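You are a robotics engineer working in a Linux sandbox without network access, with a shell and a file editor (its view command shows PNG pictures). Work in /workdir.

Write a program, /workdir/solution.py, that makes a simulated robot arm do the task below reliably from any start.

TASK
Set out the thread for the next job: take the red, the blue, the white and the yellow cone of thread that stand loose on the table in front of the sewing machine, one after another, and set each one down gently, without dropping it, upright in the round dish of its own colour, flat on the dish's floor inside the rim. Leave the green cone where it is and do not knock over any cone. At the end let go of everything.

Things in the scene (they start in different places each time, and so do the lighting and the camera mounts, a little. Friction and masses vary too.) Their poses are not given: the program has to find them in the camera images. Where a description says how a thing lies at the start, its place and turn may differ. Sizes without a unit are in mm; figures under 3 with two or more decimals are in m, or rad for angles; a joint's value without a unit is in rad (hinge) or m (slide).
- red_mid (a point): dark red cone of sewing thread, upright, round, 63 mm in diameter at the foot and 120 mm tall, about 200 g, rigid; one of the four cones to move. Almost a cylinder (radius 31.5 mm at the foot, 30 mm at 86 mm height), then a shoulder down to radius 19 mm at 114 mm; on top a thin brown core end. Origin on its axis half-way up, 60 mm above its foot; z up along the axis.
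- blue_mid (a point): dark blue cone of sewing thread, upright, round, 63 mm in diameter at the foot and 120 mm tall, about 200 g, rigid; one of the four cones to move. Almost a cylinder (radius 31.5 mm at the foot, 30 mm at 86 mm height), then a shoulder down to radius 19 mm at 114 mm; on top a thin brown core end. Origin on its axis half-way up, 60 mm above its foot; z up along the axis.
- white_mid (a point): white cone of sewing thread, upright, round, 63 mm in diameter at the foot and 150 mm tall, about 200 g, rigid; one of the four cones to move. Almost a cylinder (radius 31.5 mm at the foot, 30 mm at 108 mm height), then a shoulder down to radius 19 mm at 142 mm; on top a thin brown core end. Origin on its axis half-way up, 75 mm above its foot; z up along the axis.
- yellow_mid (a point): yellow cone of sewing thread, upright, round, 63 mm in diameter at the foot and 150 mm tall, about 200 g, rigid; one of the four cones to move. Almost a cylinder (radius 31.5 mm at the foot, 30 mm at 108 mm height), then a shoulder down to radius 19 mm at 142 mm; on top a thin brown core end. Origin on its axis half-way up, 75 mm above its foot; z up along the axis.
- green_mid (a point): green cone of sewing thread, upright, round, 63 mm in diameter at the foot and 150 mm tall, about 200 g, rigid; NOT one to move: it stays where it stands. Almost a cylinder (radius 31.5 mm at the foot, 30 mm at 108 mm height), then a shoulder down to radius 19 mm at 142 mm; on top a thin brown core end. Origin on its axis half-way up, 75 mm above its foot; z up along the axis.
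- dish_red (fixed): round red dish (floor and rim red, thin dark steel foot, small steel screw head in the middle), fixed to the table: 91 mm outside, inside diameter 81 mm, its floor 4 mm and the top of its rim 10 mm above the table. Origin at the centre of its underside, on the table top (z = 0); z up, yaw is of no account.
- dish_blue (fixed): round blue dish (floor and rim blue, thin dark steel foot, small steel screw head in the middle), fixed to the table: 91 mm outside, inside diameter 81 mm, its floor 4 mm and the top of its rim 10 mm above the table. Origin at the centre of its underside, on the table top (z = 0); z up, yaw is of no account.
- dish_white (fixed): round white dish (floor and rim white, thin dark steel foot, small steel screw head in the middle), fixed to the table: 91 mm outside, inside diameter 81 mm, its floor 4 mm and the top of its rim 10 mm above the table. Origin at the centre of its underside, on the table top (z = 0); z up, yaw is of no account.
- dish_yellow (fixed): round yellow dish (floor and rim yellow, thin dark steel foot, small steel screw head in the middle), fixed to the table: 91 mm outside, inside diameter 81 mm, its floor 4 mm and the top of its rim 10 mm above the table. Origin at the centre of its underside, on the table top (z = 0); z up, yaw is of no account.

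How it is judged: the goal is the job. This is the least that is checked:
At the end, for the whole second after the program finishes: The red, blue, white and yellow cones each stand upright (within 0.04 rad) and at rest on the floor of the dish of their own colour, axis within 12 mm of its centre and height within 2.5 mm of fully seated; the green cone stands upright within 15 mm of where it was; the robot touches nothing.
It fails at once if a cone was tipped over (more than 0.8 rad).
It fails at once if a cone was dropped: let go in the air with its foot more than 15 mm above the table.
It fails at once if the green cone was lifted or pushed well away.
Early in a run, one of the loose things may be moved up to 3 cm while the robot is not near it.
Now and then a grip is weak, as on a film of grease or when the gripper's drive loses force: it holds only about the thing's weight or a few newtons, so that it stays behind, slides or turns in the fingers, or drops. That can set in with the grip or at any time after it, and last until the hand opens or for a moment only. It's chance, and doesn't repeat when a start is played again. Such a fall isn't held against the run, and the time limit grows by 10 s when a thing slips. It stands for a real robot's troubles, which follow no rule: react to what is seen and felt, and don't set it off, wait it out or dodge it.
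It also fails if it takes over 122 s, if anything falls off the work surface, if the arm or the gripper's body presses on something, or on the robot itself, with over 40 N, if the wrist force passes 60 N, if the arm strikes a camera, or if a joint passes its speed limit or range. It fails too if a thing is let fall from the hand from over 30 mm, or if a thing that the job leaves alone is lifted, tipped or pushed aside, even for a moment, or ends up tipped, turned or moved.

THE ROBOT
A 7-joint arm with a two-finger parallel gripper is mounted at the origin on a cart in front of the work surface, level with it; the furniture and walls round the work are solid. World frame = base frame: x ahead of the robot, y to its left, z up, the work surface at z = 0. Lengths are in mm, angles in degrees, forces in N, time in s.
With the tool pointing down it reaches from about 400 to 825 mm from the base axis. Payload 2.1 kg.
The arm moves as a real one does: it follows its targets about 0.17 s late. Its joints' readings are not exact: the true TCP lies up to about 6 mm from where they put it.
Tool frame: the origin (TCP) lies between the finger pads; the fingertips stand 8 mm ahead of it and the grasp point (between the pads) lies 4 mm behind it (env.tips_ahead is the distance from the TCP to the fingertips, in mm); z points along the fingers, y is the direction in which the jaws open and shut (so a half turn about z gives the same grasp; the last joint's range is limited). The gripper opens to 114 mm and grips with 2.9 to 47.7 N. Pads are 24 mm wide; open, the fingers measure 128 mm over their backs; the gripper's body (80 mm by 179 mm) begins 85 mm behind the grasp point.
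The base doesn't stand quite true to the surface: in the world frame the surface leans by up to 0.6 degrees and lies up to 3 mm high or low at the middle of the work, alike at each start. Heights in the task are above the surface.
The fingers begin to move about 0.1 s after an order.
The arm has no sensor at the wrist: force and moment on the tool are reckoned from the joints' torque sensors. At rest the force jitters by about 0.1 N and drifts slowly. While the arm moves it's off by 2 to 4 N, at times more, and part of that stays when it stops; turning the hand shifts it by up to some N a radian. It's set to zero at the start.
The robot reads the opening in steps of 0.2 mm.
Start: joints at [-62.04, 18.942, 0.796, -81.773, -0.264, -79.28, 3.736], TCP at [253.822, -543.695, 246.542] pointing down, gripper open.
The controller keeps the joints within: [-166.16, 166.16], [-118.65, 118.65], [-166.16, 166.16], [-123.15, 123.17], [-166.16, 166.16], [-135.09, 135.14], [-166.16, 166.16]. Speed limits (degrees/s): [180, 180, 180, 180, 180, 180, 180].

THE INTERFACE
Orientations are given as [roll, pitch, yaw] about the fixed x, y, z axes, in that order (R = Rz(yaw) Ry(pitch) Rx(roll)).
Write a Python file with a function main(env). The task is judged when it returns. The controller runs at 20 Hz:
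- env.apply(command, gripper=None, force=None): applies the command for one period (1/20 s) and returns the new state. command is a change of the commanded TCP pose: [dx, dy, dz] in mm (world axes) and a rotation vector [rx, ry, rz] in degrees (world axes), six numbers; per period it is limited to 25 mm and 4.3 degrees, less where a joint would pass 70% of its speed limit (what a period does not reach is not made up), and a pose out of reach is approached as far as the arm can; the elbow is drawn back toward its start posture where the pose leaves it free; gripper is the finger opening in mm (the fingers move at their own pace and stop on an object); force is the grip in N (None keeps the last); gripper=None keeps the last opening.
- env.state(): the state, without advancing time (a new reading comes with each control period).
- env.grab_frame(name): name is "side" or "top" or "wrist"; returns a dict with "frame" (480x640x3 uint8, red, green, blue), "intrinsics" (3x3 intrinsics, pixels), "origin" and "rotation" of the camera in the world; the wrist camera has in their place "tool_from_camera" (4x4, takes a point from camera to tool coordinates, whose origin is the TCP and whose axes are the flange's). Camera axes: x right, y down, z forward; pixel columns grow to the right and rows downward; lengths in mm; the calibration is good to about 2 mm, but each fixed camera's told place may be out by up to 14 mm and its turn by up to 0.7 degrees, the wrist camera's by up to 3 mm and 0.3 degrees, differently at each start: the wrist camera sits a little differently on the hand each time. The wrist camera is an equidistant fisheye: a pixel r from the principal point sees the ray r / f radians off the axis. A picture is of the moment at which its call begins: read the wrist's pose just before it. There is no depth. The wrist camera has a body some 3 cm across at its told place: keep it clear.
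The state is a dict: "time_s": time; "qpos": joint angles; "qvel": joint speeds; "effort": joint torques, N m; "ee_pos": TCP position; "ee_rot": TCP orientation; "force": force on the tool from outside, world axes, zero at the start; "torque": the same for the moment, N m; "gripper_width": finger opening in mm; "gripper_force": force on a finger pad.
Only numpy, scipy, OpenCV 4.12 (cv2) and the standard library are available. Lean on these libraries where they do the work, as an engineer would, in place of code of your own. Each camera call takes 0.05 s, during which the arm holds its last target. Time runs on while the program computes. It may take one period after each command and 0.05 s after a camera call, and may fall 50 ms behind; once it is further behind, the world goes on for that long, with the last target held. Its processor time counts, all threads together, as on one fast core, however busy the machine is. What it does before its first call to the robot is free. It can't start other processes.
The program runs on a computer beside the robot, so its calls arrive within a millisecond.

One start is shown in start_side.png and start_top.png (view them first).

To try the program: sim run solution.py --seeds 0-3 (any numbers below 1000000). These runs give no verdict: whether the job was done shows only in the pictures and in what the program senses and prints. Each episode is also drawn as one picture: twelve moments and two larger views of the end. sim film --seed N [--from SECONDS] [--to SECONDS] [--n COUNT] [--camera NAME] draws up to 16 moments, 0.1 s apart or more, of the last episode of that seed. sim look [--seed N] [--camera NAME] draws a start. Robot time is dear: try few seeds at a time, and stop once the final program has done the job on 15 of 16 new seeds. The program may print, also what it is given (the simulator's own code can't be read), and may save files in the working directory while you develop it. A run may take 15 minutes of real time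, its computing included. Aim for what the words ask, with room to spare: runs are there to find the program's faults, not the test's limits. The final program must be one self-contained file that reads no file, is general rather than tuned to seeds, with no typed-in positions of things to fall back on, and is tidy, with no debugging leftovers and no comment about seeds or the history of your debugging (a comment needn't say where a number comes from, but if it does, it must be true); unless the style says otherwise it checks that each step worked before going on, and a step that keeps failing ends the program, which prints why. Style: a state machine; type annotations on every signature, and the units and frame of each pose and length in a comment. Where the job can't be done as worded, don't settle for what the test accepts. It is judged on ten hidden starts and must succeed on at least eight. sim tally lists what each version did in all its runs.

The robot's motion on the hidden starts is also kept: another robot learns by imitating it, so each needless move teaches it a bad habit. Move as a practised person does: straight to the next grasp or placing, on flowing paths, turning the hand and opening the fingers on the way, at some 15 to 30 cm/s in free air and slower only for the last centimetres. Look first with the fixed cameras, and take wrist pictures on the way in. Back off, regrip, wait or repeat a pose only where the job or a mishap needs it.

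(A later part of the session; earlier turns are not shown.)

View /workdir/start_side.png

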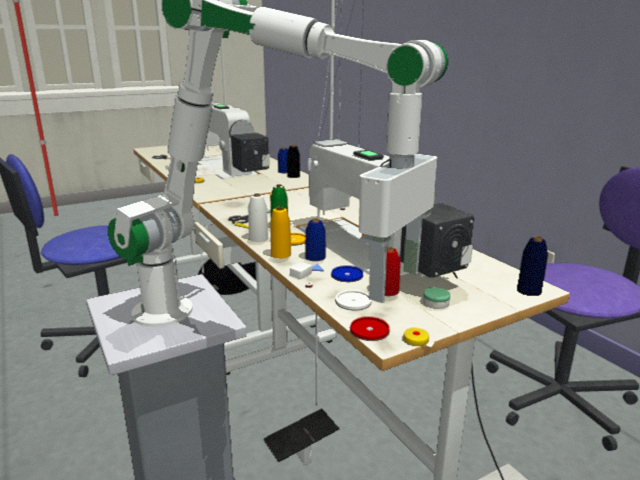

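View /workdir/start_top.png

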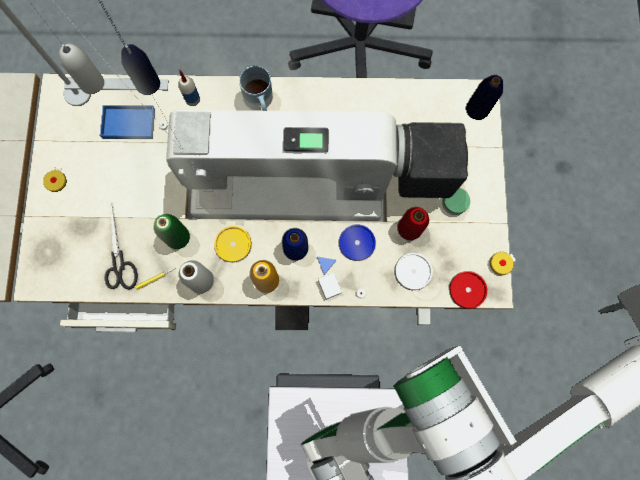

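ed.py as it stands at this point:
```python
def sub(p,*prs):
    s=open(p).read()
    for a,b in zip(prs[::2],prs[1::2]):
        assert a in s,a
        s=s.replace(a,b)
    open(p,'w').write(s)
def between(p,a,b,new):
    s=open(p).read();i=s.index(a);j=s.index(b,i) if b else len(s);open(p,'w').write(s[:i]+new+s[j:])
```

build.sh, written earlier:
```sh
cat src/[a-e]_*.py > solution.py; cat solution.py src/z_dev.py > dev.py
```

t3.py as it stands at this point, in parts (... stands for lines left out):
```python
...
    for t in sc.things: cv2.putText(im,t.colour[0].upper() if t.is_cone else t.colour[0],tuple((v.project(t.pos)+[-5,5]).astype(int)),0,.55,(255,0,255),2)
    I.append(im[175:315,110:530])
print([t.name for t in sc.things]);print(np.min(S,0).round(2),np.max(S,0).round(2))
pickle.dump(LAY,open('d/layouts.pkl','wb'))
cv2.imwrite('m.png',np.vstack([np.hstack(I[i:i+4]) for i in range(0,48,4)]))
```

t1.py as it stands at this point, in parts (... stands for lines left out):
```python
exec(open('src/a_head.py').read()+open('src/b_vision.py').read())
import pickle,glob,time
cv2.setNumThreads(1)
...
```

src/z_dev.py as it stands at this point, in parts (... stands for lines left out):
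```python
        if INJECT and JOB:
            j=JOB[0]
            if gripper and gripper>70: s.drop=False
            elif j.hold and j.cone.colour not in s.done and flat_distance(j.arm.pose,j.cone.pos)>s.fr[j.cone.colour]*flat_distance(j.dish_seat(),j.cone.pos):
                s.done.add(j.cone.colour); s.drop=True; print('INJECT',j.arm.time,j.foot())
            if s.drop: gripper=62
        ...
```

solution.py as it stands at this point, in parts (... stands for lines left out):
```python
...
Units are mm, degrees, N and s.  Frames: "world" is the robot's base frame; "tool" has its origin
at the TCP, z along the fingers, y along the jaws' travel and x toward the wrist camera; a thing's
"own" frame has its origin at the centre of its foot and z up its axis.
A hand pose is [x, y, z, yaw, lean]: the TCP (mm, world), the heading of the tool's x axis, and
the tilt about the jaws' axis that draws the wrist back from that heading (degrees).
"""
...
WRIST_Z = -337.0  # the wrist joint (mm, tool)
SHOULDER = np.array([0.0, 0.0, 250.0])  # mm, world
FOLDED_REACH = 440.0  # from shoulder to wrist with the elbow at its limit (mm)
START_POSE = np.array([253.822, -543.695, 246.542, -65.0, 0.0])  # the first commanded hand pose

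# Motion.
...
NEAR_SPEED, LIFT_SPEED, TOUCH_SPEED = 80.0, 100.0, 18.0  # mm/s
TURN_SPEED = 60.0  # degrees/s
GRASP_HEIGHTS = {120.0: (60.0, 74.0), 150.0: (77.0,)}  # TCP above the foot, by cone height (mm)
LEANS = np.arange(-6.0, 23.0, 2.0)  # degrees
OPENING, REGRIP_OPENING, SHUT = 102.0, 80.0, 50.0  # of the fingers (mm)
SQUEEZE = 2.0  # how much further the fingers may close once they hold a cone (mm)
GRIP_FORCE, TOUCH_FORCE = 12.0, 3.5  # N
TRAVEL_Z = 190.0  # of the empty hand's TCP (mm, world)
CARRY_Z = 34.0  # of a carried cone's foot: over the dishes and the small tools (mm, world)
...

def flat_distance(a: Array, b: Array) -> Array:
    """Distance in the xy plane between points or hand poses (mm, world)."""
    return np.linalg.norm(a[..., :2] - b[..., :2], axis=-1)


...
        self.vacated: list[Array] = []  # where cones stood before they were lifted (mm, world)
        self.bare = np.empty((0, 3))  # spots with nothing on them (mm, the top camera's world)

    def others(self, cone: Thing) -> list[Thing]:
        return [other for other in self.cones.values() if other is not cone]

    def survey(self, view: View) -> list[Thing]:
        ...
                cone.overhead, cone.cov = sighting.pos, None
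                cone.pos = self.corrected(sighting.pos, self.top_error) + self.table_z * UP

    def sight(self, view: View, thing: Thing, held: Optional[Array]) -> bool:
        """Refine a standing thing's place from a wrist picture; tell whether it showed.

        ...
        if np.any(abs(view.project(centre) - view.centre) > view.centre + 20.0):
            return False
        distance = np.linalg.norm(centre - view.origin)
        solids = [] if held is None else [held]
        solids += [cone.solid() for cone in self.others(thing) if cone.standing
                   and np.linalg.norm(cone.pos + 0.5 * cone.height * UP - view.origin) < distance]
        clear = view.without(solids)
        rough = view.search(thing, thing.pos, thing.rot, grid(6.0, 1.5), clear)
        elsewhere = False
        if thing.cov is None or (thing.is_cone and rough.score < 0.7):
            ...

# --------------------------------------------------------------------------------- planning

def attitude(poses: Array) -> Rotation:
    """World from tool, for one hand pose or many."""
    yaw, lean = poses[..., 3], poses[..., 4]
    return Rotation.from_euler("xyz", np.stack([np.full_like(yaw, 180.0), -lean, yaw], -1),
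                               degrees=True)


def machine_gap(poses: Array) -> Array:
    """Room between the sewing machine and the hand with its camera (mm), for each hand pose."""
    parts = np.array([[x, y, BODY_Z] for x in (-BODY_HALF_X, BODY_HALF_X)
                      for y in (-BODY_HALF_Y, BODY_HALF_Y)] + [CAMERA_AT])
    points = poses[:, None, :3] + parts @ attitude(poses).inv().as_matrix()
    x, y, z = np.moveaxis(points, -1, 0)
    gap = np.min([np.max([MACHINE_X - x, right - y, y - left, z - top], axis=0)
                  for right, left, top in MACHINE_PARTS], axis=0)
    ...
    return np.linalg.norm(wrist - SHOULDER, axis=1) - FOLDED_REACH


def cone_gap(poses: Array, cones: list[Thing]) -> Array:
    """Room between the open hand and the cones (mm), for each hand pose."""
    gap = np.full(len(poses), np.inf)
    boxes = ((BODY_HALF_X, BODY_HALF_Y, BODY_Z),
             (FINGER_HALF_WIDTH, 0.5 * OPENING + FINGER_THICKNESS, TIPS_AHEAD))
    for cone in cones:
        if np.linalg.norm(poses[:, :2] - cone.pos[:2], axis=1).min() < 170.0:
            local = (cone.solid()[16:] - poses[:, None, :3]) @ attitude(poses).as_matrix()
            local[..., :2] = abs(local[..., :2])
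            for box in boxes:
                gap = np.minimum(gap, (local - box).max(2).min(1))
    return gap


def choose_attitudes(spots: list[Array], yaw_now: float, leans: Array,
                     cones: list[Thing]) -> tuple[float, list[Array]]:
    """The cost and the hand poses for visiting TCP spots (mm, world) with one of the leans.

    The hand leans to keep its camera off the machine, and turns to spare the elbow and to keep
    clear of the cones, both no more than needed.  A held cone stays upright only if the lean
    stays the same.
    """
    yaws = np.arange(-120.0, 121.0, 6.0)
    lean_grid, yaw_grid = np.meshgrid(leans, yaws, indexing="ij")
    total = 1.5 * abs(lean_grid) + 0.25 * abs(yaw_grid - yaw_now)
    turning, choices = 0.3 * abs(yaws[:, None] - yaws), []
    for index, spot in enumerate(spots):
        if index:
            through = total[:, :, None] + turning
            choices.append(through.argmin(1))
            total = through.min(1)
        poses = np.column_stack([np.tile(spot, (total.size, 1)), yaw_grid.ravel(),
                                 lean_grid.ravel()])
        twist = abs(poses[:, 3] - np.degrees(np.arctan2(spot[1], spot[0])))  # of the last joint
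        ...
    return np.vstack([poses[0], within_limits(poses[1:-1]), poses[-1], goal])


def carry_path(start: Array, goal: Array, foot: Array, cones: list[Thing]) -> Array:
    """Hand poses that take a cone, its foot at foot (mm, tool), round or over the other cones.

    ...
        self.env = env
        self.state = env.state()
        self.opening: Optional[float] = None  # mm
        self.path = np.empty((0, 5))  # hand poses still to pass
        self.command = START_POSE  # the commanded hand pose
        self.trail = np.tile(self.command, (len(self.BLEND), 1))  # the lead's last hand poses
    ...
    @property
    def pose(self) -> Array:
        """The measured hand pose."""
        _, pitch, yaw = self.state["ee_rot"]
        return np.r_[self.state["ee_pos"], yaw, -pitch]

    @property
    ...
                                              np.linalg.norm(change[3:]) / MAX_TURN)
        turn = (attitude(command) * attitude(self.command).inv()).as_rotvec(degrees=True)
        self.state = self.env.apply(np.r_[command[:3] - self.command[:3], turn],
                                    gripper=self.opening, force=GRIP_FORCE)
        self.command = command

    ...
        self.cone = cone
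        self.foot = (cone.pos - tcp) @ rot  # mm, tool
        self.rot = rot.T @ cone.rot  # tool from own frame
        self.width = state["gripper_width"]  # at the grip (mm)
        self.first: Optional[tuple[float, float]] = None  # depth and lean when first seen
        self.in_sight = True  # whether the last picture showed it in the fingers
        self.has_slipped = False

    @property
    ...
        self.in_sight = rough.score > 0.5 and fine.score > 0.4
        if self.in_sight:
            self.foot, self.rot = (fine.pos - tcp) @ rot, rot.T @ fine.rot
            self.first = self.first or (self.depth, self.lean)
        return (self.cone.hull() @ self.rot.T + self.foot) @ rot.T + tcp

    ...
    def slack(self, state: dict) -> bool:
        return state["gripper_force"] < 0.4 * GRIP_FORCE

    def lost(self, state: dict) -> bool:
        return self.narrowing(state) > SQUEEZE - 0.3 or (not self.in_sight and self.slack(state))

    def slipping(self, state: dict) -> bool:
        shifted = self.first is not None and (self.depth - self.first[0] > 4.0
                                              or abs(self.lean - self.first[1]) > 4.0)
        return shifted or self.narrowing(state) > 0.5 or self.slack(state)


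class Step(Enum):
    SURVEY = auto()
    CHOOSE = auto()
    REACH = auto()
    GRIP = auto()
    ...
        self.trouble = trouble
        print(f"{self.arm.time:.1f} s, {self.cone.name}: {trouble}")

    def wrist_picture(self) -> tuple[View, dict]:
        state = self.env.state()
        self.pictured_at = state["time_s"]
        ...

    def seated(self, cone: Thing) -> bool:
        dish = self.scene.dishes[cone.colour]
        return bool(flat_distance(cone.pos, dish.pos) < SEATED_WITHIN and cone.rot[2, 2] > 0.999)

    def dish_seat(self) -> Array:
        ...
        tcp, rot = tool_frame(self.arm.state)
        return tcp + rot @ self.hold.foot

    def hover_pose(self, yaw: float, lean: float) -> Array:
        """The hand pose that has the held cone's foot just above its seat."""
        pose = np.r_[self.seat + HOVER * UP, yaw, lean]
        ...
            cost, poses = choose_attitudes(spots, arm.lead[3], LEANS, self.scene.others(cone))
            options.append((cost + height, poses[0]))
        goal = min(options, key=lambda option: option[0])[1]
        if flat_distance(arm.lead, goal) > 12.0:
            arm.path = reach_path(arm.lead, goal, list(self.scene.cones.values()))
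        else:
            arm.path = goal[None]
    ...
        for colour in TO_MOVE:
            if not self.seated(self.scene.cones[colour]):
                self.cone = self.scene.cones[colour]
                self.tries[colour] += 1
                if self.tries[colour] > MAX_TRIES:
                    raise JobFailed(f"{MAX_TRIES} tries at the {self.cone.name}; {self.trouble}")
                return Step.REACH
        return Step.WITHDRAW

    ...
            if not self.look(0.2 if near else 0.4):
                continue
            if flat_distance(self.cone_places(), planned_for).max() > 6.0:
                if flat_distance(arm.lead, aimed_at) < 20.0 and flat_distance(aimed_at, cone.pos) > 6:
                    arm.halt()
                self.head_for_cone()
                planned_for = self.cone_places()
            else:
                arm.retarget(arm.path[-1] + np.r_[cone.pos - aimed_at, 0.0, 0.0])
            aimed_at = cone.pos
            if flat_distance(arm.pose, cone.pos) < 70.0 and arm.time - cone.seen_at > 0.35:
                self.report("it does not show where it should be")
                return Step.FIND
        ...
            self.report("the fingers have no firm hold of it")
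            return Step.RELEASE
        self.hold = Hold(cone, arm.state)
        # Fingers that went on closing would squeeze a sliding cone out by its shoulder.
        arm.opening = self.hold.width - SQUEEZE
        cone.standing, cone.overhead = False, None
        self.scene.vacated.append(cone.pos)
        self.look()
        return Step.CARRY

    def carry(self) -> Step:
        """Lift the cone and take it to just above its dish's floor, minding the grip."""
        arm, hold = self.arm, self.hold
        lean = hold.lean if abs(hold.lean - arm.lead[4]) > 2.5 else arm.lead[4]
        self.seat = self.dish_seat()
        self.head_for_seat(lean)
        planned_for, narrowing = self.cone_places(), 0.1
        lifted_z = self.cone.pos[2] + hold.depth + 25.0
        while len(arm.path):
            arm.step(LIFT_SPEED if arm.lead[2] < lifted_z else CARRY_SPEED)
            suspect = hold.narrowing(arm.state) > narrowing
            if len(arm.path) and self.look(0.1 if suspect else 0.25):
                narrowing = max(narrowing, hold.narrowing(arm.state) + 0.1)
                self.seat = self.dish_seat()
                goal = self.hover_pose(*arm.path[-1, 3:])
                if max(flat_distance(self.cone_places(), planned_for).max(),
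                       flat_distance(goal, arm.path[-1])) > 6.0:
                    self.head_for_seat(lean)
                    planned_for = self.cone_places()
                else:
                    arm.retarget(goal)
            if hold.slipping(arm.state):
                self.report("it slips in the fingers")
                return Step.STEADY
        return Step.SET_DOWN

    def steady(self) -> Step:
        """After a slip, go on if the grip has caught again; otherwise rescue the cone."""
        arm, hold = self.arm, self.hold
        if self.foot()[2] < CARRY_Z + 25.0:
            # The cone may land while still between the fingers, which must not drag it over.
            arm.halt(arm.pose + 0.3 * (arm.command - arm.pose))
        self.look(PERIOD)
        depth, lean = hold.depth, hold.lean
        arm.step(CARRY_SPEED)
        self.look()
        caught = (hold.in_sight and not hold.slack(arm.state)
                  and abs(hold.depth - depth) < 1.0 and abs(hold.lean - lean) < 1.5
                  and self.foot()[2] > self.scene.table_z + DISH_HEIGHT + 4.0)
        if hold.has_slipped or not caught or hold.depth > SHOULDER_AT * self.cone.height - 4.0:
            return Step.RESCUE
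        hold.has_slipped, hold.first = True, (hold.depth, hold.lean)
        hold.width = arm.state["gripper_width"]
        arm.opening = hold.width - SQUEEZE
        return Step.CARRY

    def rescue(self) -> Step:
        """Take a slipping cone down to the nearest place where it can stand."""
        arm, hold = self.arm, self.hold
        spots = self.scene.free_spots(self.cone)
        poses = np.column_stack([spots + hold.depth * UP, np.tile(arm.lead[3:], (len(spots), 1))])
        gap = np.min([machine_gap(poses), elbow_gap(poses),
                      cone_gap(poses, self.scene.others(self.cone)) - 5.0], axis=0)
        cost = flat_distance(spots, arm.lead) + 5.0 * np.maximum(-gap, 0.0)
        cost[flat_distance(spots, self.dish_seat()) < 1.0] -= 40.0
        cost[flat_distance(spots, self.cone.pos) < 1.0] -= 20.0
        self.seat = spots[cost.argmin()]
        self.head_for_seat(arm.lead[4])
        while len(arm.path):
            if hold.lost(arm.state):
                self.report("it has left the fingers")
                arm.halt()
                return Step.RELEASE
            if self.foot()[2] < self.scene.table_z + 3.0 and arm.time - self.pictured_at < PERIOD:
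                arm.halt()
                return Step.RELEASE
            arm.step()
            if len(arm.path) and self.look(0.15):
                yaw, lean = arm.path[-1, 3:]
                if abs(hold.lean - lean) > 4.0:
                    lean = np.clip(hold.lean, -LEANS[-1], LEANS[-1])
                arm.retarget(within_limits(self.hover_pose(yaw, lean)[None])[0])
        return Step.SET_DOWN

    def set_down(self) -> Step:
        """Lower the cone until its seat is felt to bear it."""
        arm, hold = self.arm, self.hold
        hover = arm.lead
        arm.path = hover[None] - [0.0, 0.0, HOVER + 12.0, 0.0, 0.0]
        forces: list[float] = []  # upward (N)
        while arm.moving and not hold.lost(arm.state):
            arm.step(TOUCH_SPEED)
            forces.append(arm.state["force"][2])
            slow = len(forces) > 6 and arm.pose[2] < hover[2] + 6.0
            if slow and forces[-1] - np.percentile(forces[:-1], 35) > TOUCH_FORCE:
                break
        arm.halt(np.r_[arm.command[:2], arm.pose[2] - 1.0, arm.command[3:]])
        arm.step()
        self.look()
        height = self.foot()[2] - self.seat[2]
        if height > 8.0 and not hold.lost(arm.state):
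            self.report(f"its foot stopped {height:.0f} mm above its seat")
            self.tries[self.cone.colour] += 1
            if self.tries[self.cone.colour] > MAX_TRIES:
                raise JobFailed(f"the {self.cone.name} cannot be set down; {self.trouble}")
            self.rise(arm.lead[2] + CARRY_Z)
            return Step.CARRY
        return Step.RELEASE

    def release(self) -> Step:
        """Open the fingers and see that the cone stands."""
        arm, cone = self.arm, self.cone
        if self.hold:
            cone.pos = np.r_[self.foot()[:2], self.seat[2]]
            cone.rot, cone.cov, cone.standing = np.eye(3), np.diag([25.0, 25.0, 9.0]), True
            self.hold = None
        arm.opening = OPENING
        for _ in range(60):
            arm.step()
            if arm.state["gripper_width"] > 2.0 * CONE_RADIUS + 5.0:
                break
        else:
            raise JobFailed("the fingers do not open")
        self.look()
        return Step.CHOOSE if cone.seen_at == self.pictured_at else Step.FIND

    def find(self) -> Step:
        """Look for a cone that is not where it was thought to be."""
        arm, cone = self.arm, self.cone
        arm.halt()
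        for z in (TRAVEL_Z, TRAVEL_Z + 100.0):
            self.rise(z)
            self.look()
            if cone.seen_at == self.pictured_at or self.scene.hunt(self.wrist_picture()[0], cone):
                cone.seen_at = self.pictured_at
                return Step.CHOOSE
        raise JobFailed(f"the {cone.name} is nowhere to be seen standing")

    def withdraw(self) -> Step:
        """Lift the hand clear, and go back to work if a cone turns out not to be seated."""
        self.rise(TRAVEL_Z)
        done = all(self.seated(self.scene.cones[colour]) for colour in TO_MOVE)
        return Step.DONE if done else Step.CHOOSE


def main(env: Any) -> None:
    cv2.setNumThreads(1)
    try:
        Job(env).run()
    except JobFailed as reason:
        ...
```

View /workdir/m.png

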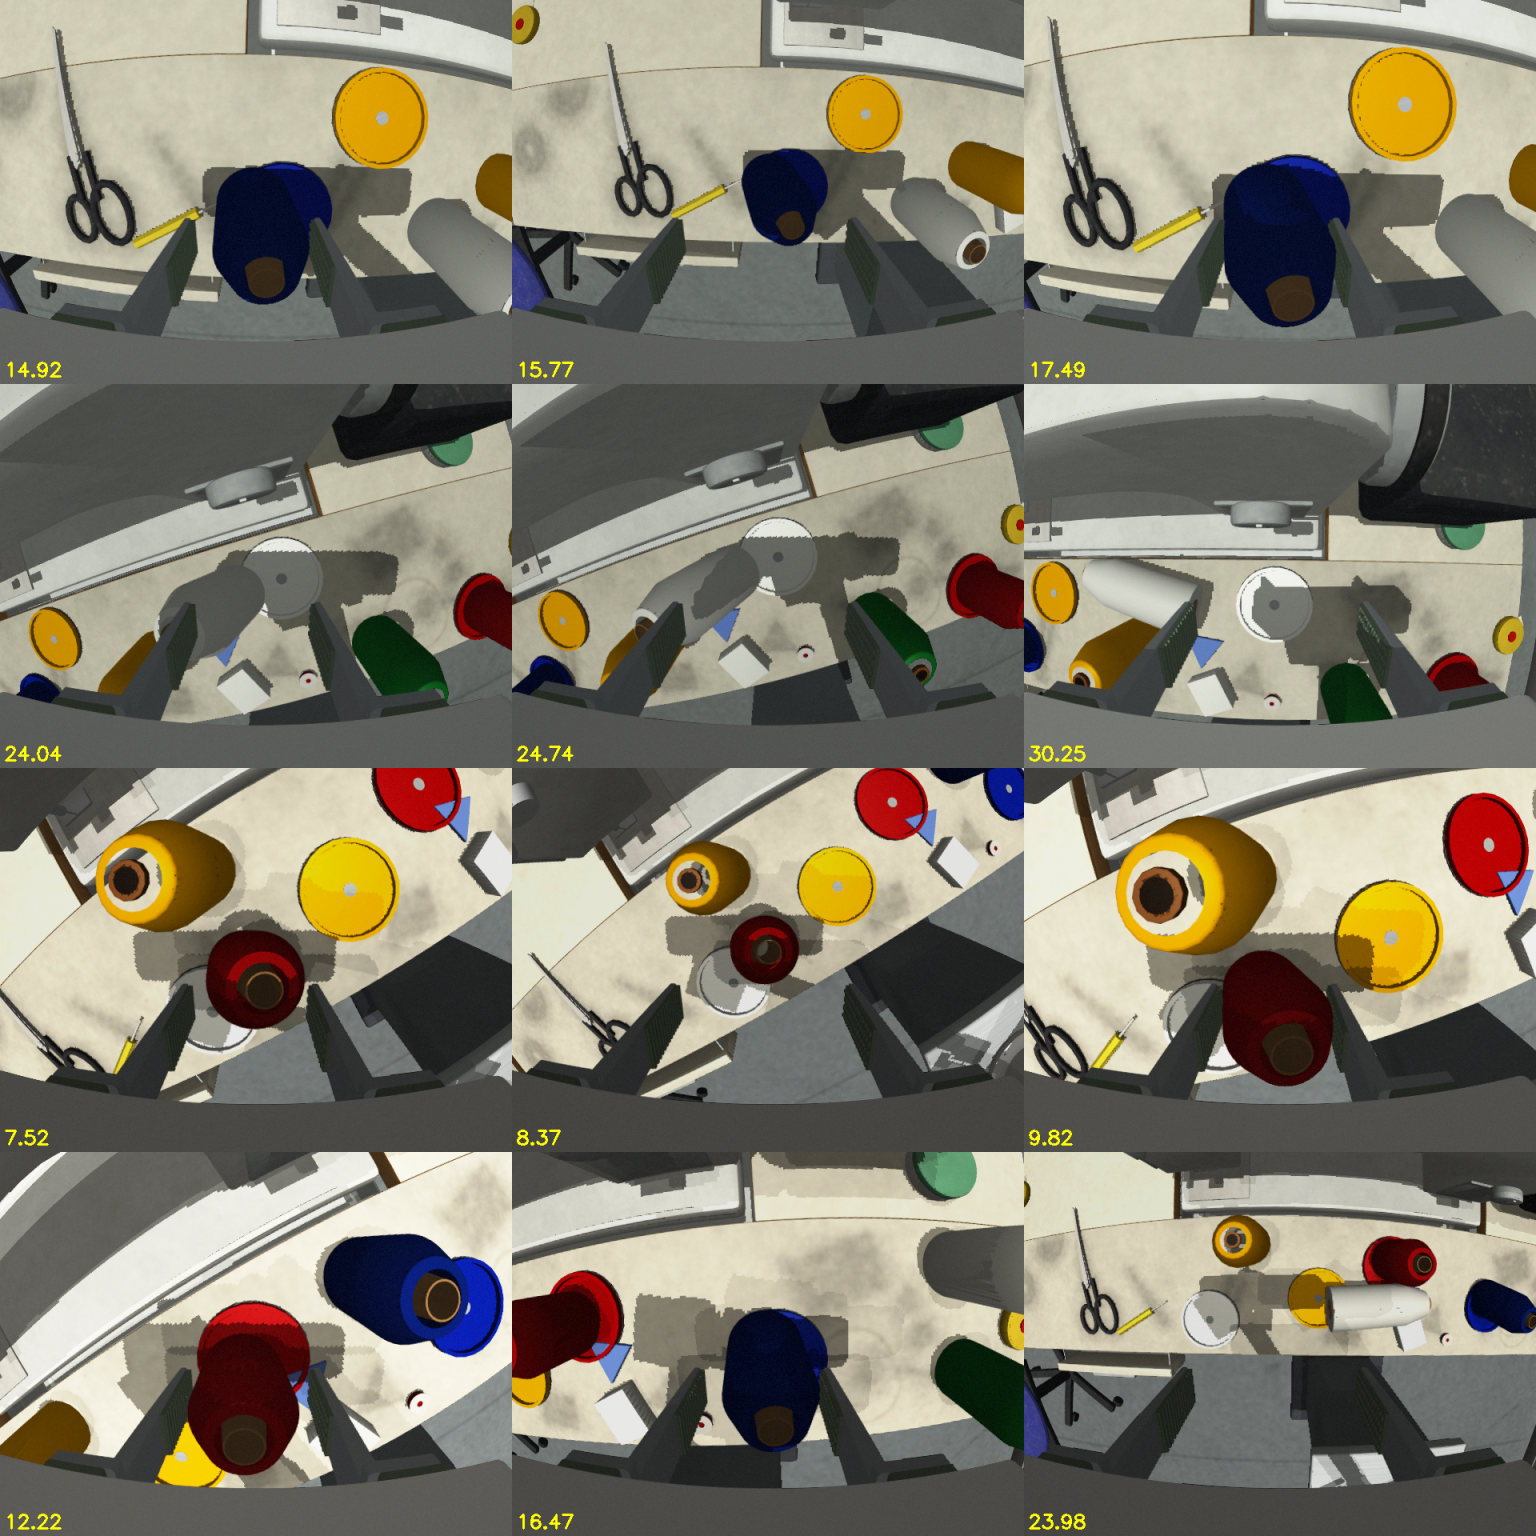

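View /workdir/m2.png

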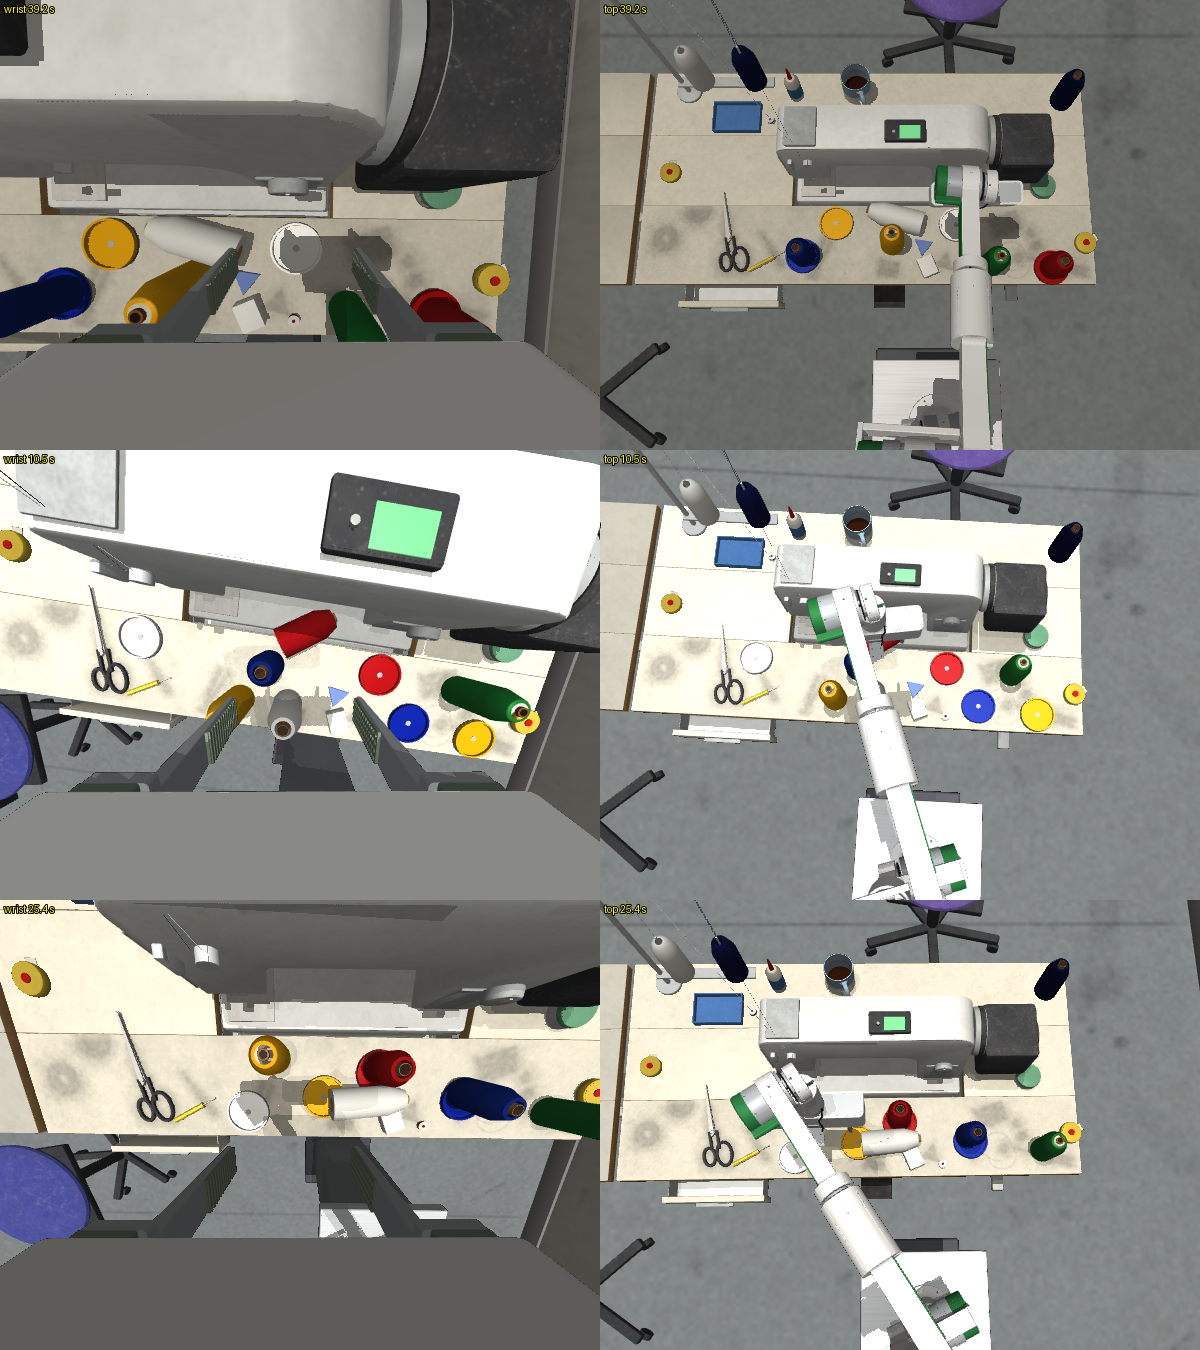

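```bash
cd /workdir; cat > t4.py <<'E'
exec(open('solution.py').read())
import pickle,itertools,functools,time
LAY=pickle.load(open('d/layouts.pkl','rb'));res=[]
for lay in LAY[:30]:
    lay=np.array(lay)
    if (lay[:,0]==0).any(): continue
    a=np.polyfit(lay[:,1],lay[:,0],1)[0]-.04;lay[:,0]-=a*(lay[:,1]-60);lay+=[456,60,0]-lay.mean(0)
    sc=Scene()
    @functools.cache
    def cost(c,done):
        for t,p in zip(sc.things,lay): t.pos=p.copy()
        for d in done: sc.cones[d].pos=sc.dishes[d].pos
        cone=sc.cones[c];o=sc.others(cone);out=[]
        for leans in (LEANS,[-4.],[0.],[4.],[8.],[12.]):
            k,(a,b)=min(((lambda r:(r[0]+h,r[1]))(choose_attitudes([cone.pos+h*UP,sc.dishes[c].pos+(h+4)*UP],0,np.array(leans),o)) for h in GRASP_HEIGHTS[cone.height]),key=lambda r:r[0])
            if out and k>out[0][2]+60: continue
            p=carry_path(a,b,attitude(a).inv().apply(-a[2]*UP),o);d=np.linalg.norm(np.diff(p[:,:3],axis=0),axis=1)
            out.append((d[p[:-1,2]-a[2]>60].sum(),d.sum(),k))
        return np.array([out[0][:2],min(out)[:2]])
    R=[]
    for perm in itertools.permutations(TO_MOVE):
        r=sum(cost(c,frozenset(perm[:i])) for i,c in enumerate(perm));at=START_POSE
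        for c in perm: r[:,1]+=flat_distance(at,lay[4+list(CONE_HEIGHT).index(c)]);at=lay[TO_MOVE.index(c)]
        R.append(r)
    R=np.array(R);res.append([R[0,0],R[0,1],R[R[:,0].sum(1).argmin(),0],R[R[:,1].sum(1).argmin(),1]])
print('high mm, total mm: fixed / fixed+lean / ordered / ordered+lean');print(np.mean(res,0).round())
E
time python3 t4.py
```

```text
high mm, total mm: fixed / fixed+lean / ordered / ordered+lean
[[ 843. 3135.]
 [ 640. 3082.]
 [ 529. 2630.]
 [ 348. 2618.]]

real	1m33.779s
user	1m27.681s
sys	0m6.622s
```

```bash
cd /workdir; python3 - <<'E'
from ed import *
between('src/a_head.py','A hand pose is','"""\nfrom','''A hand pose is [x, y, z, yaw, lean, roll]: the TCP (mm, world), the heading of the tool's x axis,
the tilt that draws the wrist back from that heading, and the tilt about that axis (degrees).
''')
sub('src/a_head.py','np.arange(-6.0, 23.0, 2.0)','np.arange(-6.0, 22.0, 3.0)','-65.0, 0.0])  # the first commanded hand pose','-65.0, 0.0, 0.0])  # the arm\'s, as a hand pose',
'LEANS =','YAWS = np.arange(-120.0, 121.0, 6.0)  # degrees\nLEANS =',
'GRIP_FORCE, TOUCH_FORCE = 12.0, 3.5','GRIP_FORCE, FIRM_GRIP_FORCE, TOUCH_FORCE = 12.0, 28.0, 3.5')
between('src/d_motion.py','def attitude','def machine_gap','''def attitude(poses: Array) -> Rotation:
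    """World from tool, for one hand pose or many."""
    return Rotation.from_euler("xyz", poses[..., [5, 4, 3]] * [1, -1, 1] + [180, 0, 0], degrees=True)


def hand_angles(rot: Array) -> Array:
    """Yaw, lean and roll (degrees) of one or many rotations world from tool."""
    return np.degrees(np.stack([np.arctan2(rot[..., 1, 0], rot[..., 0, 0]),
                                np.arcsin(rot[..., 2, 0]),
                                np.arctan2(-rot[..., 2, 1], -rot[..., 2, 2])], -1))


''')
between('src/d_motion.py','def cone_gap','def arch','''def cone_gap(poses: Array, cones: list[Thing]) -> Array:
    """Room between the open hand and the cones (mm), for each hand pose."""
    gap, rot = np.full(len(poses), np.inf), attitude(poses).as_matrix()
    boxes = ((BODY_HALF_X, BODY_HALF_Y, BODY_Z),
             (FINGER_HALF_WIDTH, 0.5 * OPENING + FINGER_THICKNESS, TIPS_AHEAD))
    for cone in cones:
        if flat_distance(poses, cone.pos).min() < 160.0:
            upper = cone.solid()[cone.hull()[:, 2] > 0.0]
            x, y, z = np.moveaxis((upper - poses[:, None, :3]) @ rot, -1, 0)
            for half_x, half_y, end_z in boxes:
                beside = np.maximum(abs(x) - half_x, abs(y) - half_y)
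                gap = np.minimum(gap, np.maximum(beside, z - end_z).min(1))
    return gap


def stances(spot: Array, leans: Array, tilt: Array, cones: list[Thing]) -> tuple[Array, Array]:
    """Hand poses with the TCP at spot (mm, world), and their costs, by lean and by yaw.

    The hand leans to keep its camera off the machine, and turns to spare the elbow and to keep
    clear of the cones.  tilt (world from own frame) is that of the cone to be held there.
    """
    poses = np.array([[*spot, yaw, lean, 0.0] for lean in leans for yaw in YAWS])
    poses[:, 3:] = hand_angles(tilt @ attitude(poses).as_matrix())
    twist = abs(poses[:, 3] - np.degrees(np.arctan2(spot[1], spot[0])))  # of the last joint
    cost = 0.3 * abs(poses[:, 3]) + 0.8 * abs(poses[:, 4]) + 100.0 * np.maximum(twist - 135.0, 0.0)
    for gap, wanted, weight in ((machine_gap(poses), 7.0, 3.0), (elbow_gap(poses), 8.0, 3.0),
                                (cone_gap(poses, cones), 18.0, 0.8)):
        cost += weight * np.maximum(wanted - gap, 0.0) ** 2
    return poses.reshape(len(leans), len(YAWS), 6), cost.reshape(len(leans), len(YAWS))


''')
between('src/d_motion.py','def carry_path','\n\n# -----','''class Routes:
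    """A family of gentle bends for a cone's foot, and the climb over other cones each needs."""

    SIZES = np.stack(np.meshgrid(np.linspace(-1.0, 1.0, 21), np.linspace(-0.6, 0.6, 11),
                                 np.linspace(-0.3, 0.3, 5)), -1).reshape(-1, 3)

    def __init__(self, start: Array, goal: Array, cones: list[Thing]) -> None:
        """start and goal are places of the foot (mm, world)."""
        length = flat_distance(start, goal)
        line = np.linspace(start, goal, 3 + int(length / 9.0))[:, :2]
        self.along = np.linspace(0.0, length, len(line))  # mm from the start
        waves = np.sin(np.outer([1, 2, 3], np.linspace(0.0, np.pi, len(line))))
        bend = min(110.0, 0.35 * length) * self.SIZES @ waves
        self.shift = bend[..., None] * np.cross(UP, goal - start)[:2] / (length + 1e-6)  # mm, world
        feet = line + self.shift
        self.outward = flat_distance(feet, SHOULDER) - flat_distance(line, SHOULDER)  # mm
        self.table_gap = feet[..., 0] - TABLE_EDGE_X - CONE_RADIUS  # mm
        self.climb = np.zeros_like(bend)  # above CARRY_Z (mm)
        for cone in cones:
            distance = flat_distance(feet, cone.pos)
            allowed = np.minimum(PASSING_DISTANCE, np.minimum(
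                distance[0, 0] - 1.0 + 0.2 * self.along,
                distance[0, -1] - 1.0 + 0.2 * self.along[::-1]))
            over = cone.pos[2] + cone.height + 20.0 - CARRY_Z
            self.climb = np.maximum(self.climb, (distance < allowed) * over)
        self.effort = (flat_distance(feet[:, 1:], feet[:, :-1]).sum(1) + 0.2 * abs(bend).max(1)
                       + 2.0 * self.climb.max(1))

    def best(self, start: Array, goal: Array) -> tuple[int, float]:
        """The best route that the arm can follow between two hand poses, and its cost."""
        line, cost = np.linspace(start, goal, len(self.along)), self.effort.copy()
        line[:, 2] = goal[2] + CARRY_Z - DISH_FLOOR - HOVER
        for gap in (elbow_gap(line) + 0.9 * self.outward, machine_gap(line) - self.shift[..., 0],
                    self.table_gap):
            cost += 60.0 * np.maximum(min(5.0, gap[0, 0], gap[0, -1]) - gap.min(1), 0.0)
        return int(cost.argmin()), float(cost.min())


def carry_path(start: Array, goal: Array, foot: Array, cones: list[Thing]) -> Array:
    """Hand poses that take a cone, its foot at foot (mm, tool), round or over the other cones.

    It stays low where it can: a cone that slips out just above the table stays on its foot.
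    """
    routes = Routes(*(pose[:3] + attitude(pose).apply(foot) for pose in (start, goal)), cones)
    best, _ = routes.best(start, goal)
    poses = np.linspace(start, goal, len(routes.along))
    poses[:, :2] += routes.shift[best]
    level = CARRY_Z - attitude(poses).apply(foot)[:, 2]
    climb = routes.climb[best]
    climb[0] = max(climb[0], start[2] - level[0])
    heights, high = arch(climb), routes.along[climb > 15.0]
    if len(high):
        away = np.maximum(high[0] - routes.along, routes.along - high[-1])
        heights *= 0.5 + 0.5 * np.cos(np.pi * np.clip(away / 220.0, 0.0, 1.0))
    poses[:, 2] = level + heights
    return np.vstack([poses, goal])


def choose_grasp(cone: Thing, seat: Array, yaw_now: float, cones: list[Thing]) -> Array:
    """The hand pose for gripping a cone that is to go to seat (mm, world).

    A held cone stays upright only if the hand keeps its lean, so that must suit both places and
    the way between them.
    """
    routes, options = Routes(cone.pos, seat, cones), []
    turning = 0.25 * abs(YAWS - yaw_now)[:, None] + 0.3 * abs(YAWS[:, None] - YAWS)
    for height in GRASP_HEIGHTS[cone.height]:
        picks, pick_cost = stances(cone.pos + height * cone.rot[:, 2], LEANS, cone.rot, cones)
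        puts, put_cost = stances(seat + height * UP, LEANS, np.eye(3), cones)
        costs = height + pick_cost[:, :, None] + turning + put_cost[:, None, :]
        for lean, cost in enumerate(costs):
            pick, put = np.unravel_index(cost.argmin(), cost.shape)
            options.append((cost.min(), picks[lean, pick], puts[lean, put]))
    options.sort(key=lambda option: option[0])
    return min((option for option in options[:8] if option[0] < options[0][0] + 50.0),
               key=lambda option: option[0] + 0.3 * routes.best(*option[1:])[1])[1]
''')
sub('src/d_motion.py','np.empty((0, 5))','np.empty((0, 6))','''        _, pitch, yaw = self.state["ee_rot"]
        return np.r_[self.state["ee_pos"], yaw, -pitch]''','''        tcp, rot = tool_frame(self.state)
        return np.r_[tcp, hand_angles(rot)]''','force=GRIP_FORCE','force=self.force','None  # mm\n','None  # of the fingers (mm)\n        self.force = GRIP_FORCE  # N\n')
sub('src/b_vision.py','np.linalg.norm(a[..., :2] - b[..., :2], axis=-1)','np.hypot(a[..., 0] - b[..., 0], a[..., 1] - b[..., 1])')
between('src/c_scene.py','    def hunt',None,'''    def inspect(self, view: View, cone: Thing, guesses: list[Sighting]) -> bool:
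        """Find how a cone stands, perhaps askew on something, near one of the guesses."""
        clear = view.without(self.hiding(view, cone))
        rough = max((view.search(cone, guess.pos, guess.rot, grid(12.0, 1.5), clear)
                     for guess in guesses), key=lambda sighting: sighting.score)
        fine = view.fit(cone, rough.pos, rough.rot, clear, tilt_play=2.5)
        if fine.score < 0.5 or view.search(cone, fine.pos, fine.rot, grid(1, 1), clear).score < 0.62:
            return False
        cone.pos, cone.cov, cone.overhead = fine.pos, np.diag([1.0, 1.0, 4.0]), None
        tilt = Rotation.from_rotvec(np.cross(UP, fine.rot[:, 2]))
        cone.rot = tilt.as_matrix() if np.degrees(tilt.magnitude()) > 3.2 else np.eye(3)
        return True

    def hunt(self, view: View, cone: Thing) -> bool:
        """Search a wrist picture widely for a standing cone."""
        clear = view.without([other.solid() for other in self.others(cone)])
        places = sorted((view.search(cone, np.r_[cone.pos[:2], self.table_z] + tile, np.eye(3),
                                     grid(30.0, 3.0), clear) for tile in grid(120.0, 60.0)),
                        key=lambda sighting: -sighting.score)
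        tilts = Rotation.from_rotvec(grid(15.0, 5.0), degrees=True).as_matrix()
        return self.inspect(view, cone, [
            Sighting(place.pos + DISH_FLOOR * UP + 0.7 * cone.height * (UP - rot[:, 2]), rot, 0.0)
            for place in places[:2] for rot in tilts])
''')
between('src/c_scene.py','        solids = [] if','        rough = view.search(thing','''        clear = view.without(self.hiding(view, thing) + ([] if held is None else [held]))
''')
sub('src/c_scene.py','    def sight(','''    def hiding(self, view: View, thing: Thing) -> list[Array]:
        """The solids of the standing cones that are nearer the camera than a thing (mm, world)."""
        return [cone.solid() for cone in self.others(thing) if cone.standing
                and flat_distance(cone.pos, view.origin)
                < flat_distance(thing.pos, view.origin) + CONE_RADIUS]

    def sight(''','def others(self, cone: Thing)','def others(self, thing: Thing)','[other for other in self.cones.values() if other is not cone]','[cone for cone in self.cones.values() if cone is not thing]')

p='src/e_job.py'
between(p,'    @property\n    def lean','    def watch','''    @property
    def level(self) -> Array:
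        """The hand's lean and roll at which the cone is upright (degrees)."""
        return hand_angles(self.rot.T)[1:]

''')
between(p,'    def lost(','\n\nclass Step','''    def lost(self, state: dict) -> bool:
        return state["gripper_width"] < self.stop + 0.3 or (not self.in_sight and self.slack(state))

    def shifted(self, before: tuple[float, Array], limit: float) -> bool:
        """Whether the cone has slid (mm) or turned (degrees) from an earlier depth and level."""
        return bool(max(abs(self.depth - before[0]), *abs(self.level - before[1])) > limit)

    def slipping(self, state: dict) -> bool:
        return ((self.first is not None and self.shifted(self.first, 4.0)) or self.slack(state)
                or (self.narrowing(state) > 0.5 and not self.has_slipped) or self.lost(state))
''')
sub(p,'Optional[tuple[float, float]] = None  # depth and lean','Optional[tuple[float, Array]] = None  # depth and level','(self.depth, self.lean)','(self.depth, self.level)',
'# at the grip (mm)\n','# at the grip (mm)\n        # Fingers that closed further would squeeze a sliding cone out by its shoulder.\n        self.stop = self.width - SQUEEZE  # mm\n',
'''        # Fingers that went on closing would squeeze a sliding cone out by its shoulder.
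        arm.opening = self.hold.width - SQUEEZE''','        arm.opening = self.hold.stop',
'aimed_at, 0.0, 0.0]','aimed_at, np.zeros(3)]','        self.scene.vacated.append(cone.pos)','        if cone.upright:\n            self.scene.vacated.append(cone.pos)',
'cone.rot[2, 2] > 0.999','cone.upright',
'if flat_distance(arm.lead, aimed_at) < 20.0 and flat_distance(aimed_at, cone.pos) > 6:','descending = flat_distance(arm.lead, aimed_at) < 20.0\n                if descending and flat_distance(aimed_at, cone.pos) > 6.0:',
'arm.time - cone.seen_at > 0.35','arm.time - cone.seen_at > 0.45')
sub('src/b_vision.py','    @property\n    def name','    @property\n    def upright(self) -> bool:\n        return bool(np.allclose(self.rot[:, 2], UP))\n\n    @property\n    def name')
between(p,'    def hover_pose','        if flat_distance(arm.lead, goal) > 12.0:\n            arm.path = reach','''    def hover_pose(self, angles: Array) -> Array:
        """The hand pose of that yaw, lean and roll that has the held cone just above its seat."""
        pose = np.r_[self.seat + HOVER * UP, angles]
        pose[:3] -= attitude(pose).apply(self.hold.foot)
        return pose

    def levelled(self, angles: Array) -> Array:
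        """Yaw, lean and roll (degrees), corrected if they would leave the held cone askew."""
        askew = np.linalg.norm(self.hold.level - angles[1:]) > 2.5
        return np.r_[angles[0], self.hold.level.clip(-25.0, 25.0)] if askew else angles

    def head_for_seat(self, lift: bool) -> None:
        """Lay the held cone's path to its seat; without lift, a short way is taken directly."""
        arm, others = self.arm, self.scene.others(self.cone)
        goal = self.hover_pose(self.levelled(arm.lead[3:]))
        if not lift and flat_distance(arm.lead, goal) < 12.0:
            arm.path = goal[None]
            return
        _, cost = stances(goal[:3] - HOVER * UP, goal[4:5], np.eye(3), others)
        yaw = YAWS[(cost[0] + 0.35 * abs(YAWS - arm.lead[3])).argmin()]
        goal = self.hover_pose(np.r_[yaw, goal[4:]])
        arm.path = carry_path(arm.lead, goal, self.hold.foot, others)

    def head_for_cone(self) -> None:
        """Lay the empty hand's path to its grasp of the cone."""
        arm = self.arm
        goal = choose_grasp(self.cone, self.dish_seat(), arm.lead[3], self.scene.others(self.cone))
''')
between(p,'    def carry(','    def withdraw','''    def carry(self) -> Step:
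        """Lift the cone and take it to just above its dish's floor, minding the grip."""
        arm, hold = self.arm, self.hold
        self.seat = self.dish_seat()
        lifted_z = self.scene.table_z + hold.depth + 25.0  # of the TCP (mm, world)
        self.head_for_seat(lift=arm.lead[2] < lifted_z and not arm.moving)
        planned_for, narrowing = self.cone_places(), 0.1
        while len(arm.path):
            arm.step(LIFT_SPEED if arm.lead[2] < lifted_z else CARRY_SPEED)
            suspect = hold.narrowing(arm.state) > narrowing
            if len(arm.path) and self.look(0.1 if suspect else 0.25):
                narrowing = max(narrowing, hold.narrowing(arm.state) + 0.1)
                self.seat = self.dish_seat()
                goal = self.hover_pose(arm.path[-1, 3:])
                if max(flat_distance(self.cone_places(), planned_for).max(),
                       flat_distance(goal, arm.path[-1])) > 6.0:
                    self.head_for_seat(lift=False)
                    planned_for = self.cone_places()
                else:
                    arm.retarget(goal)
            if hold.slipping(arm.state):
                self.report("it slips in the fingers")
                return Step.STEADY
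        return Step.SET_DOWN

    def steady(self) -> Step:
        """Answer a slip, and go on if the grip has caught again; otherwise rescue the cone."""
        arm, hold = self.arm, self.hold
        airborne_z = self.scene.table_z + DISH_HEIGHT + 4.0  # of the foot (mm, world)
        if self.foot()[2] < CARRY_Z + 25.0:
            arm.brake()  # The cone may land between the fingers, which must not drag it over.
        first_slip, hold.has_slipped = not hold.has_slipped, True
        if first_slip and self.foot()[2] > airborne_z:
            hold.stop -= 0.5 * SQUEEZE
            arm.opening, arm.force = hold.stop, FIRM_GRIP_FORCE
        for _ in range(2):
            before = hold.depth, hold.level
            arm.step(CARRY_SPEED)
            self.look()
            if (not first_slip or not hold.in_sight or self.foot()[2] < airborne_z
                    or hold.depth > SHOULDER_AT * self.cone.height - 2.0):
                break
            if not hold.shifted(before, 1.0) and not hold.slack(arm.state):
                hold.first = hold.depth, hold.level
                return Step.CARRY
        return Step.RESCUE

    def rescue(self) -> Step:
        """Take a slipping cone down to the nearest place where it can stand."""
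        arm, hold = self.arm, self.hold
        spots = self.scene.free_spots(self.cone)
        poses = np.column_stack([spots + hold.depth * UP, np.tile(arm.lead[3:], (len(spots), 1))])
        gap = np.min([machine_gap(poses), elbow_gap(poses),
                      cone_gap(poses, self.scene.others(self.cone)) - 5.0], axis=0)
        cost = flat_distance(spots, arm.lead) + 20.0 * np.maximum(-gap, 0.0)
        cost[flat_distance(spots, self.dish_seat()) < 1.0] -= 40.0
        cost[flat_distance(spots, self.cone.pos) < 1.0] -= 20.0
        self.seat = spots[cost.argmin()]
        self.head_for_seat(lift=False)
        just_seen = True
        while len(arm.path):
            if hold.lost(arm.state):
                self.report("it has left the fingers")
                arm.brake()
                return Step.RELEASE
            if just_seen and self.foot()[2] < self.scene.table_z + 3.0:
                arm.brake()
                return Step.RELEASE
            arm.step()
            just_seen = bool(len(arm.path)) and self.look(0.15)
            if just_seen:
                arm.retarget(self.hover_pose(self.levelled(arm.path[-1, 3:])))
        return Step.SET_DOWN

    def set_down(self) -> Step:
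        """Lower the cone until something is felt to bear it, and see that this is its seat."""
        arm, hold = self.arm, self.hold
        hover = arm.lead
        arm.path = np.r_[hover[:3] - (HOVER + 12.0) * UP, hover[3:]][None]
        forces: list[float] = []  # upward (N)
        while arm.moving:
            arm.step(TOUCH_SPEED)
            if hold.lost(arm.state):
                self.report("it has left the fingers")
                arm.brake()
                return Step.RELEASE
            forces.append(arm.state["force"][2])
            slow = arm.pose[2] < hover[2] + 6.0  # the force reading is rough at speed
            threshold = TOUCH_FORCE if slow else 3.0 * TOUCH_FORCE
            if len(forces) > 3 and forces[-1] - np.percentile(forces[:-1], 35) > threshold:
                break
        arm.halt(np.r_[arm.command[:2], arm.pose[2] - 1.0, arm.command[3:]])
        arm.step()
        self.look()
        height = self.foot()[2] - self.seat[2]
        if height > 4.5 and hold.in_sight:
            self.report(f"its foot stopped {height:.0f} mm above its seat")
            self.count_try()
            return Step.CARRY
        return Step.RELEASE

    def release(self) -> Step:
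        """Open the fingers and see how the cone stands."""
        arm, cone = self.arm, self.cone
        if self.hold:
            foot = self.foot()
            cone.pos = np.r_[foot[:2], min(foot[2], self.scene.table_z + DISH_FLOOR + 2.0)]
            cone.rot = tool_frame(arm.state)[1] @ self.hold.rot
            cone.standing, self.hold = True, None
        arm.opening, arm.force = OPENING, GRIP_FORCE
        for _ in range(60):
            arm.step()
            if arm.state["gripper_width"] > 2.0 * CONE_RADIUS + 4.0:
                break
        else:
            raise JobFailed("the fingers do not open")
        if not self.scene.inspect(self.wrist_picture()[0], cone, [Sighting(cone.pos, cone.rot, 0)]):
            return Step.FIND
        cone.seen_at = self.pictured_at
        return Step.CHOOSE if cone.upright else Step.FIND

    def find(self) -> Step:
        """Look for a cone, from higher up if need be, until two pictures show it at rest."""
        arm, cone = self.arm, self.cone
        arm.brake()
        for z in (arm.lead[2], TRAVEL_Z, TRAVEL_Z + 100.0):
            self.rise(z)
            last = None
            for _ in range(4):
                if not self.scene.hunt(self.wrist_picture()[0], cone):
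                    break
                if last is not None and abs(cone.solid() - last).max() < 3.0:
                    cone.seen_at = self.env.state()["time_s"]
                    return Step.CHOOSE
                last = cone.solid()
        raise JobFailed(f"the {cone.name} is nowhere to be seen standing; it may have fallen over")

''')
sub(p,'''                self.tries[colour] += 1
                if self.tries[colour] > MAX_TRIES:
                    raise JobFailed(f"{MAX_TRIES} tries at the {self.cone.name}; {self.trouble}")
''','                self.count_try()\n','    def wrist_picture','''    def count_try(self) -> None:
        self.tries[self.cone.colour] += 1
        if self.tries[self.cone.colour] > MAX_TRIES:
            raise JobFailed(f"{MAX_TRIES} tries at the {self.cone.name}; last, {self.trouble}")

    def wrist_picture''')
sub('src/z_dev.py','s.lean,','s.level[0],',"and flat_distance(j.arm.pose","and j.foot()[2]<60 and flat_distance(j.arm.pose")
E
sh build.sh; cat > t5.py <<'E'
exec(open('solution.py').read())
import pickle,time
class E:
    def __init__(s): s.t=0
    def state(s): return {'time_s':s.t}
    def apply(s,*a,**k): s.t+=.05;return s.state()
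LAY=pickle.load(open('d/layouts.pkl','rb'));R=[];rng=np.random.default_rng(0)
def run(arm,v,lz=-1):
    P=[]
    while arm.moving: arm.step(v if arm.lead[2]>lz else LIFT_SPEED);P.append(arm.command)
    P=np.array(P);Q=P.copy()
    for i in range(1,len(P)): Q[i]=Q[i-1]+.45*(P[i]-Q[i-1])
    return Q
for lay in LAY*2:
    lay=np.array(lay)
    if (lay[:,0]==0).any(): continue
    a=np.polyfit(lay[:,1],lay[:,0],1)[0]-.04;lay[:,0]-=a*(lay[:,1]-60);lay+=[456,60,0]-lay.mean(0)
    k=rng.integers(4,9);t=rng.uniform(0,7);q=lay[k]+25*np.array([np.cos(t),np.sin(t),0])
    if np.sort(flat_distance(lay,q))[1]>80: lay[k]=q
    sc=Scene();arm=Arm(E())
    for t,p in zip(sc.things,lay): t.pos=p.copy()
    for c in TO_MOVE:
        cone=sc.cones[c];o=sc.others(cone);seat=sc.dishes[c].pos+4*UP
        t0=time.process_time();g=choose_grasp(cone,seat,arm.lead[3],o);arm.path=reach_path(arm.lead,g,list(sc.cones.values()));dt=time.process_time()-t0
        P=run(arm,SPEED)
        own=99
        for k in sc.cones.values():
            pts=np.vstack([circle(r,z,48) for r,z in k.profile()[1:]])+k.pos
            x,y,z=np.moveaxis((pts-P[:,None,:3])@attitude(P).as_matrix(),-1,0);own=min(own,np.max([abs(x)-13,abs(abs(y)-56)-5,z-8],0).min())
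        foot=attitude(g).inv().apply(-g[2]*UP);_,cost=stances(seat+g[2]*UP,g[4:5],np.eye(3),o);yaw=YAWS[(cost[0]+.35*abs(YAWS-g[3])).argmin()]
        arm.path=carry_path(g,np.r_[seat+(g[2]+6)*UP,yaw,g[4:]],foot,o);Q=run(arm,CARRY_SPEED,g[2]+25)
        f=Q[:,:3]-g[2]*UP;cg=99
        for k in o:
            pr=np.array(k.profile()+[(0,k.height+.01)]);zz=np.linspace(0,k.height,60);rr=np.interp(zz,pr[:,1],pr[:,0])
            cg=min(cg,np.hypot(np.maximum(flat_distance(f,k.pos)[:,None]-31.5-rr,0),np.maximum(f[:,2:]-zz,0)).min())
        d=np.linalg.norm(np.diff(f,axis=0),axis=1);A=np.vstack([P,Q]);ds=flat_distance(f,seat)
        R.append([dt*1e3,own,cone_gap(P,o).min(),cg,machine_gap(A).min(),elbow_gap(A).min(),d[f[1:,2]>60].sum()*4,f[(ds>7)&(ds<60),2].min(),abs(g[3]),g[4]])
np.set_printoptions(precision=1,suppress=True,linewidth=200)
print('plan ms, finger gap, hand gap, carried gap, machine, elbow, high mm, z over rim, yaw, lean');print(np.percentile(R,[0,1,5,50,95,100],axis=0));print(np.mean(R,0))
E
OMP_NUM_THREADS=1 OPENBLAS_NUM_THREADS=1 python3 t5.py
```

```text
plan ms, finger gap, hand gap, carried gap, machine, elbow, high mm, z over rim, yaw, lean
[[   8.     3.2    1.7   17.6  -17.5   -0.2    0.    28.3    0.    -6. ]
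 [   8.4    9.     9.3   17.9   -7.4    2.3    0.    28.3    0.    -6. ]
 [   9.1   12.4   11.3   18.6   -2.6    7.3    0.    28.5    0.    -3. ]
 [  16.4   16.9   21.8   23.6    8.2   24.9    0.    30.2    0.     3. ]
 [  25.8   19.3    nan   99.    66.5   75.7 2564.9   54.8   42.    12. ]
 [  35.6   20.9    nan   99.    80.7  101.9 3658.1   78.9  120.    21. ]]
[ 16.9  16.4   inf  36.4  14.2  31.1 681.3  34.5   8.4   3.6]
numpy/lib/_function_base_impl.py:4671: RuntimeWarning: invalid value encountered in subtract
  diff_b_a = subtract(b, a)
```

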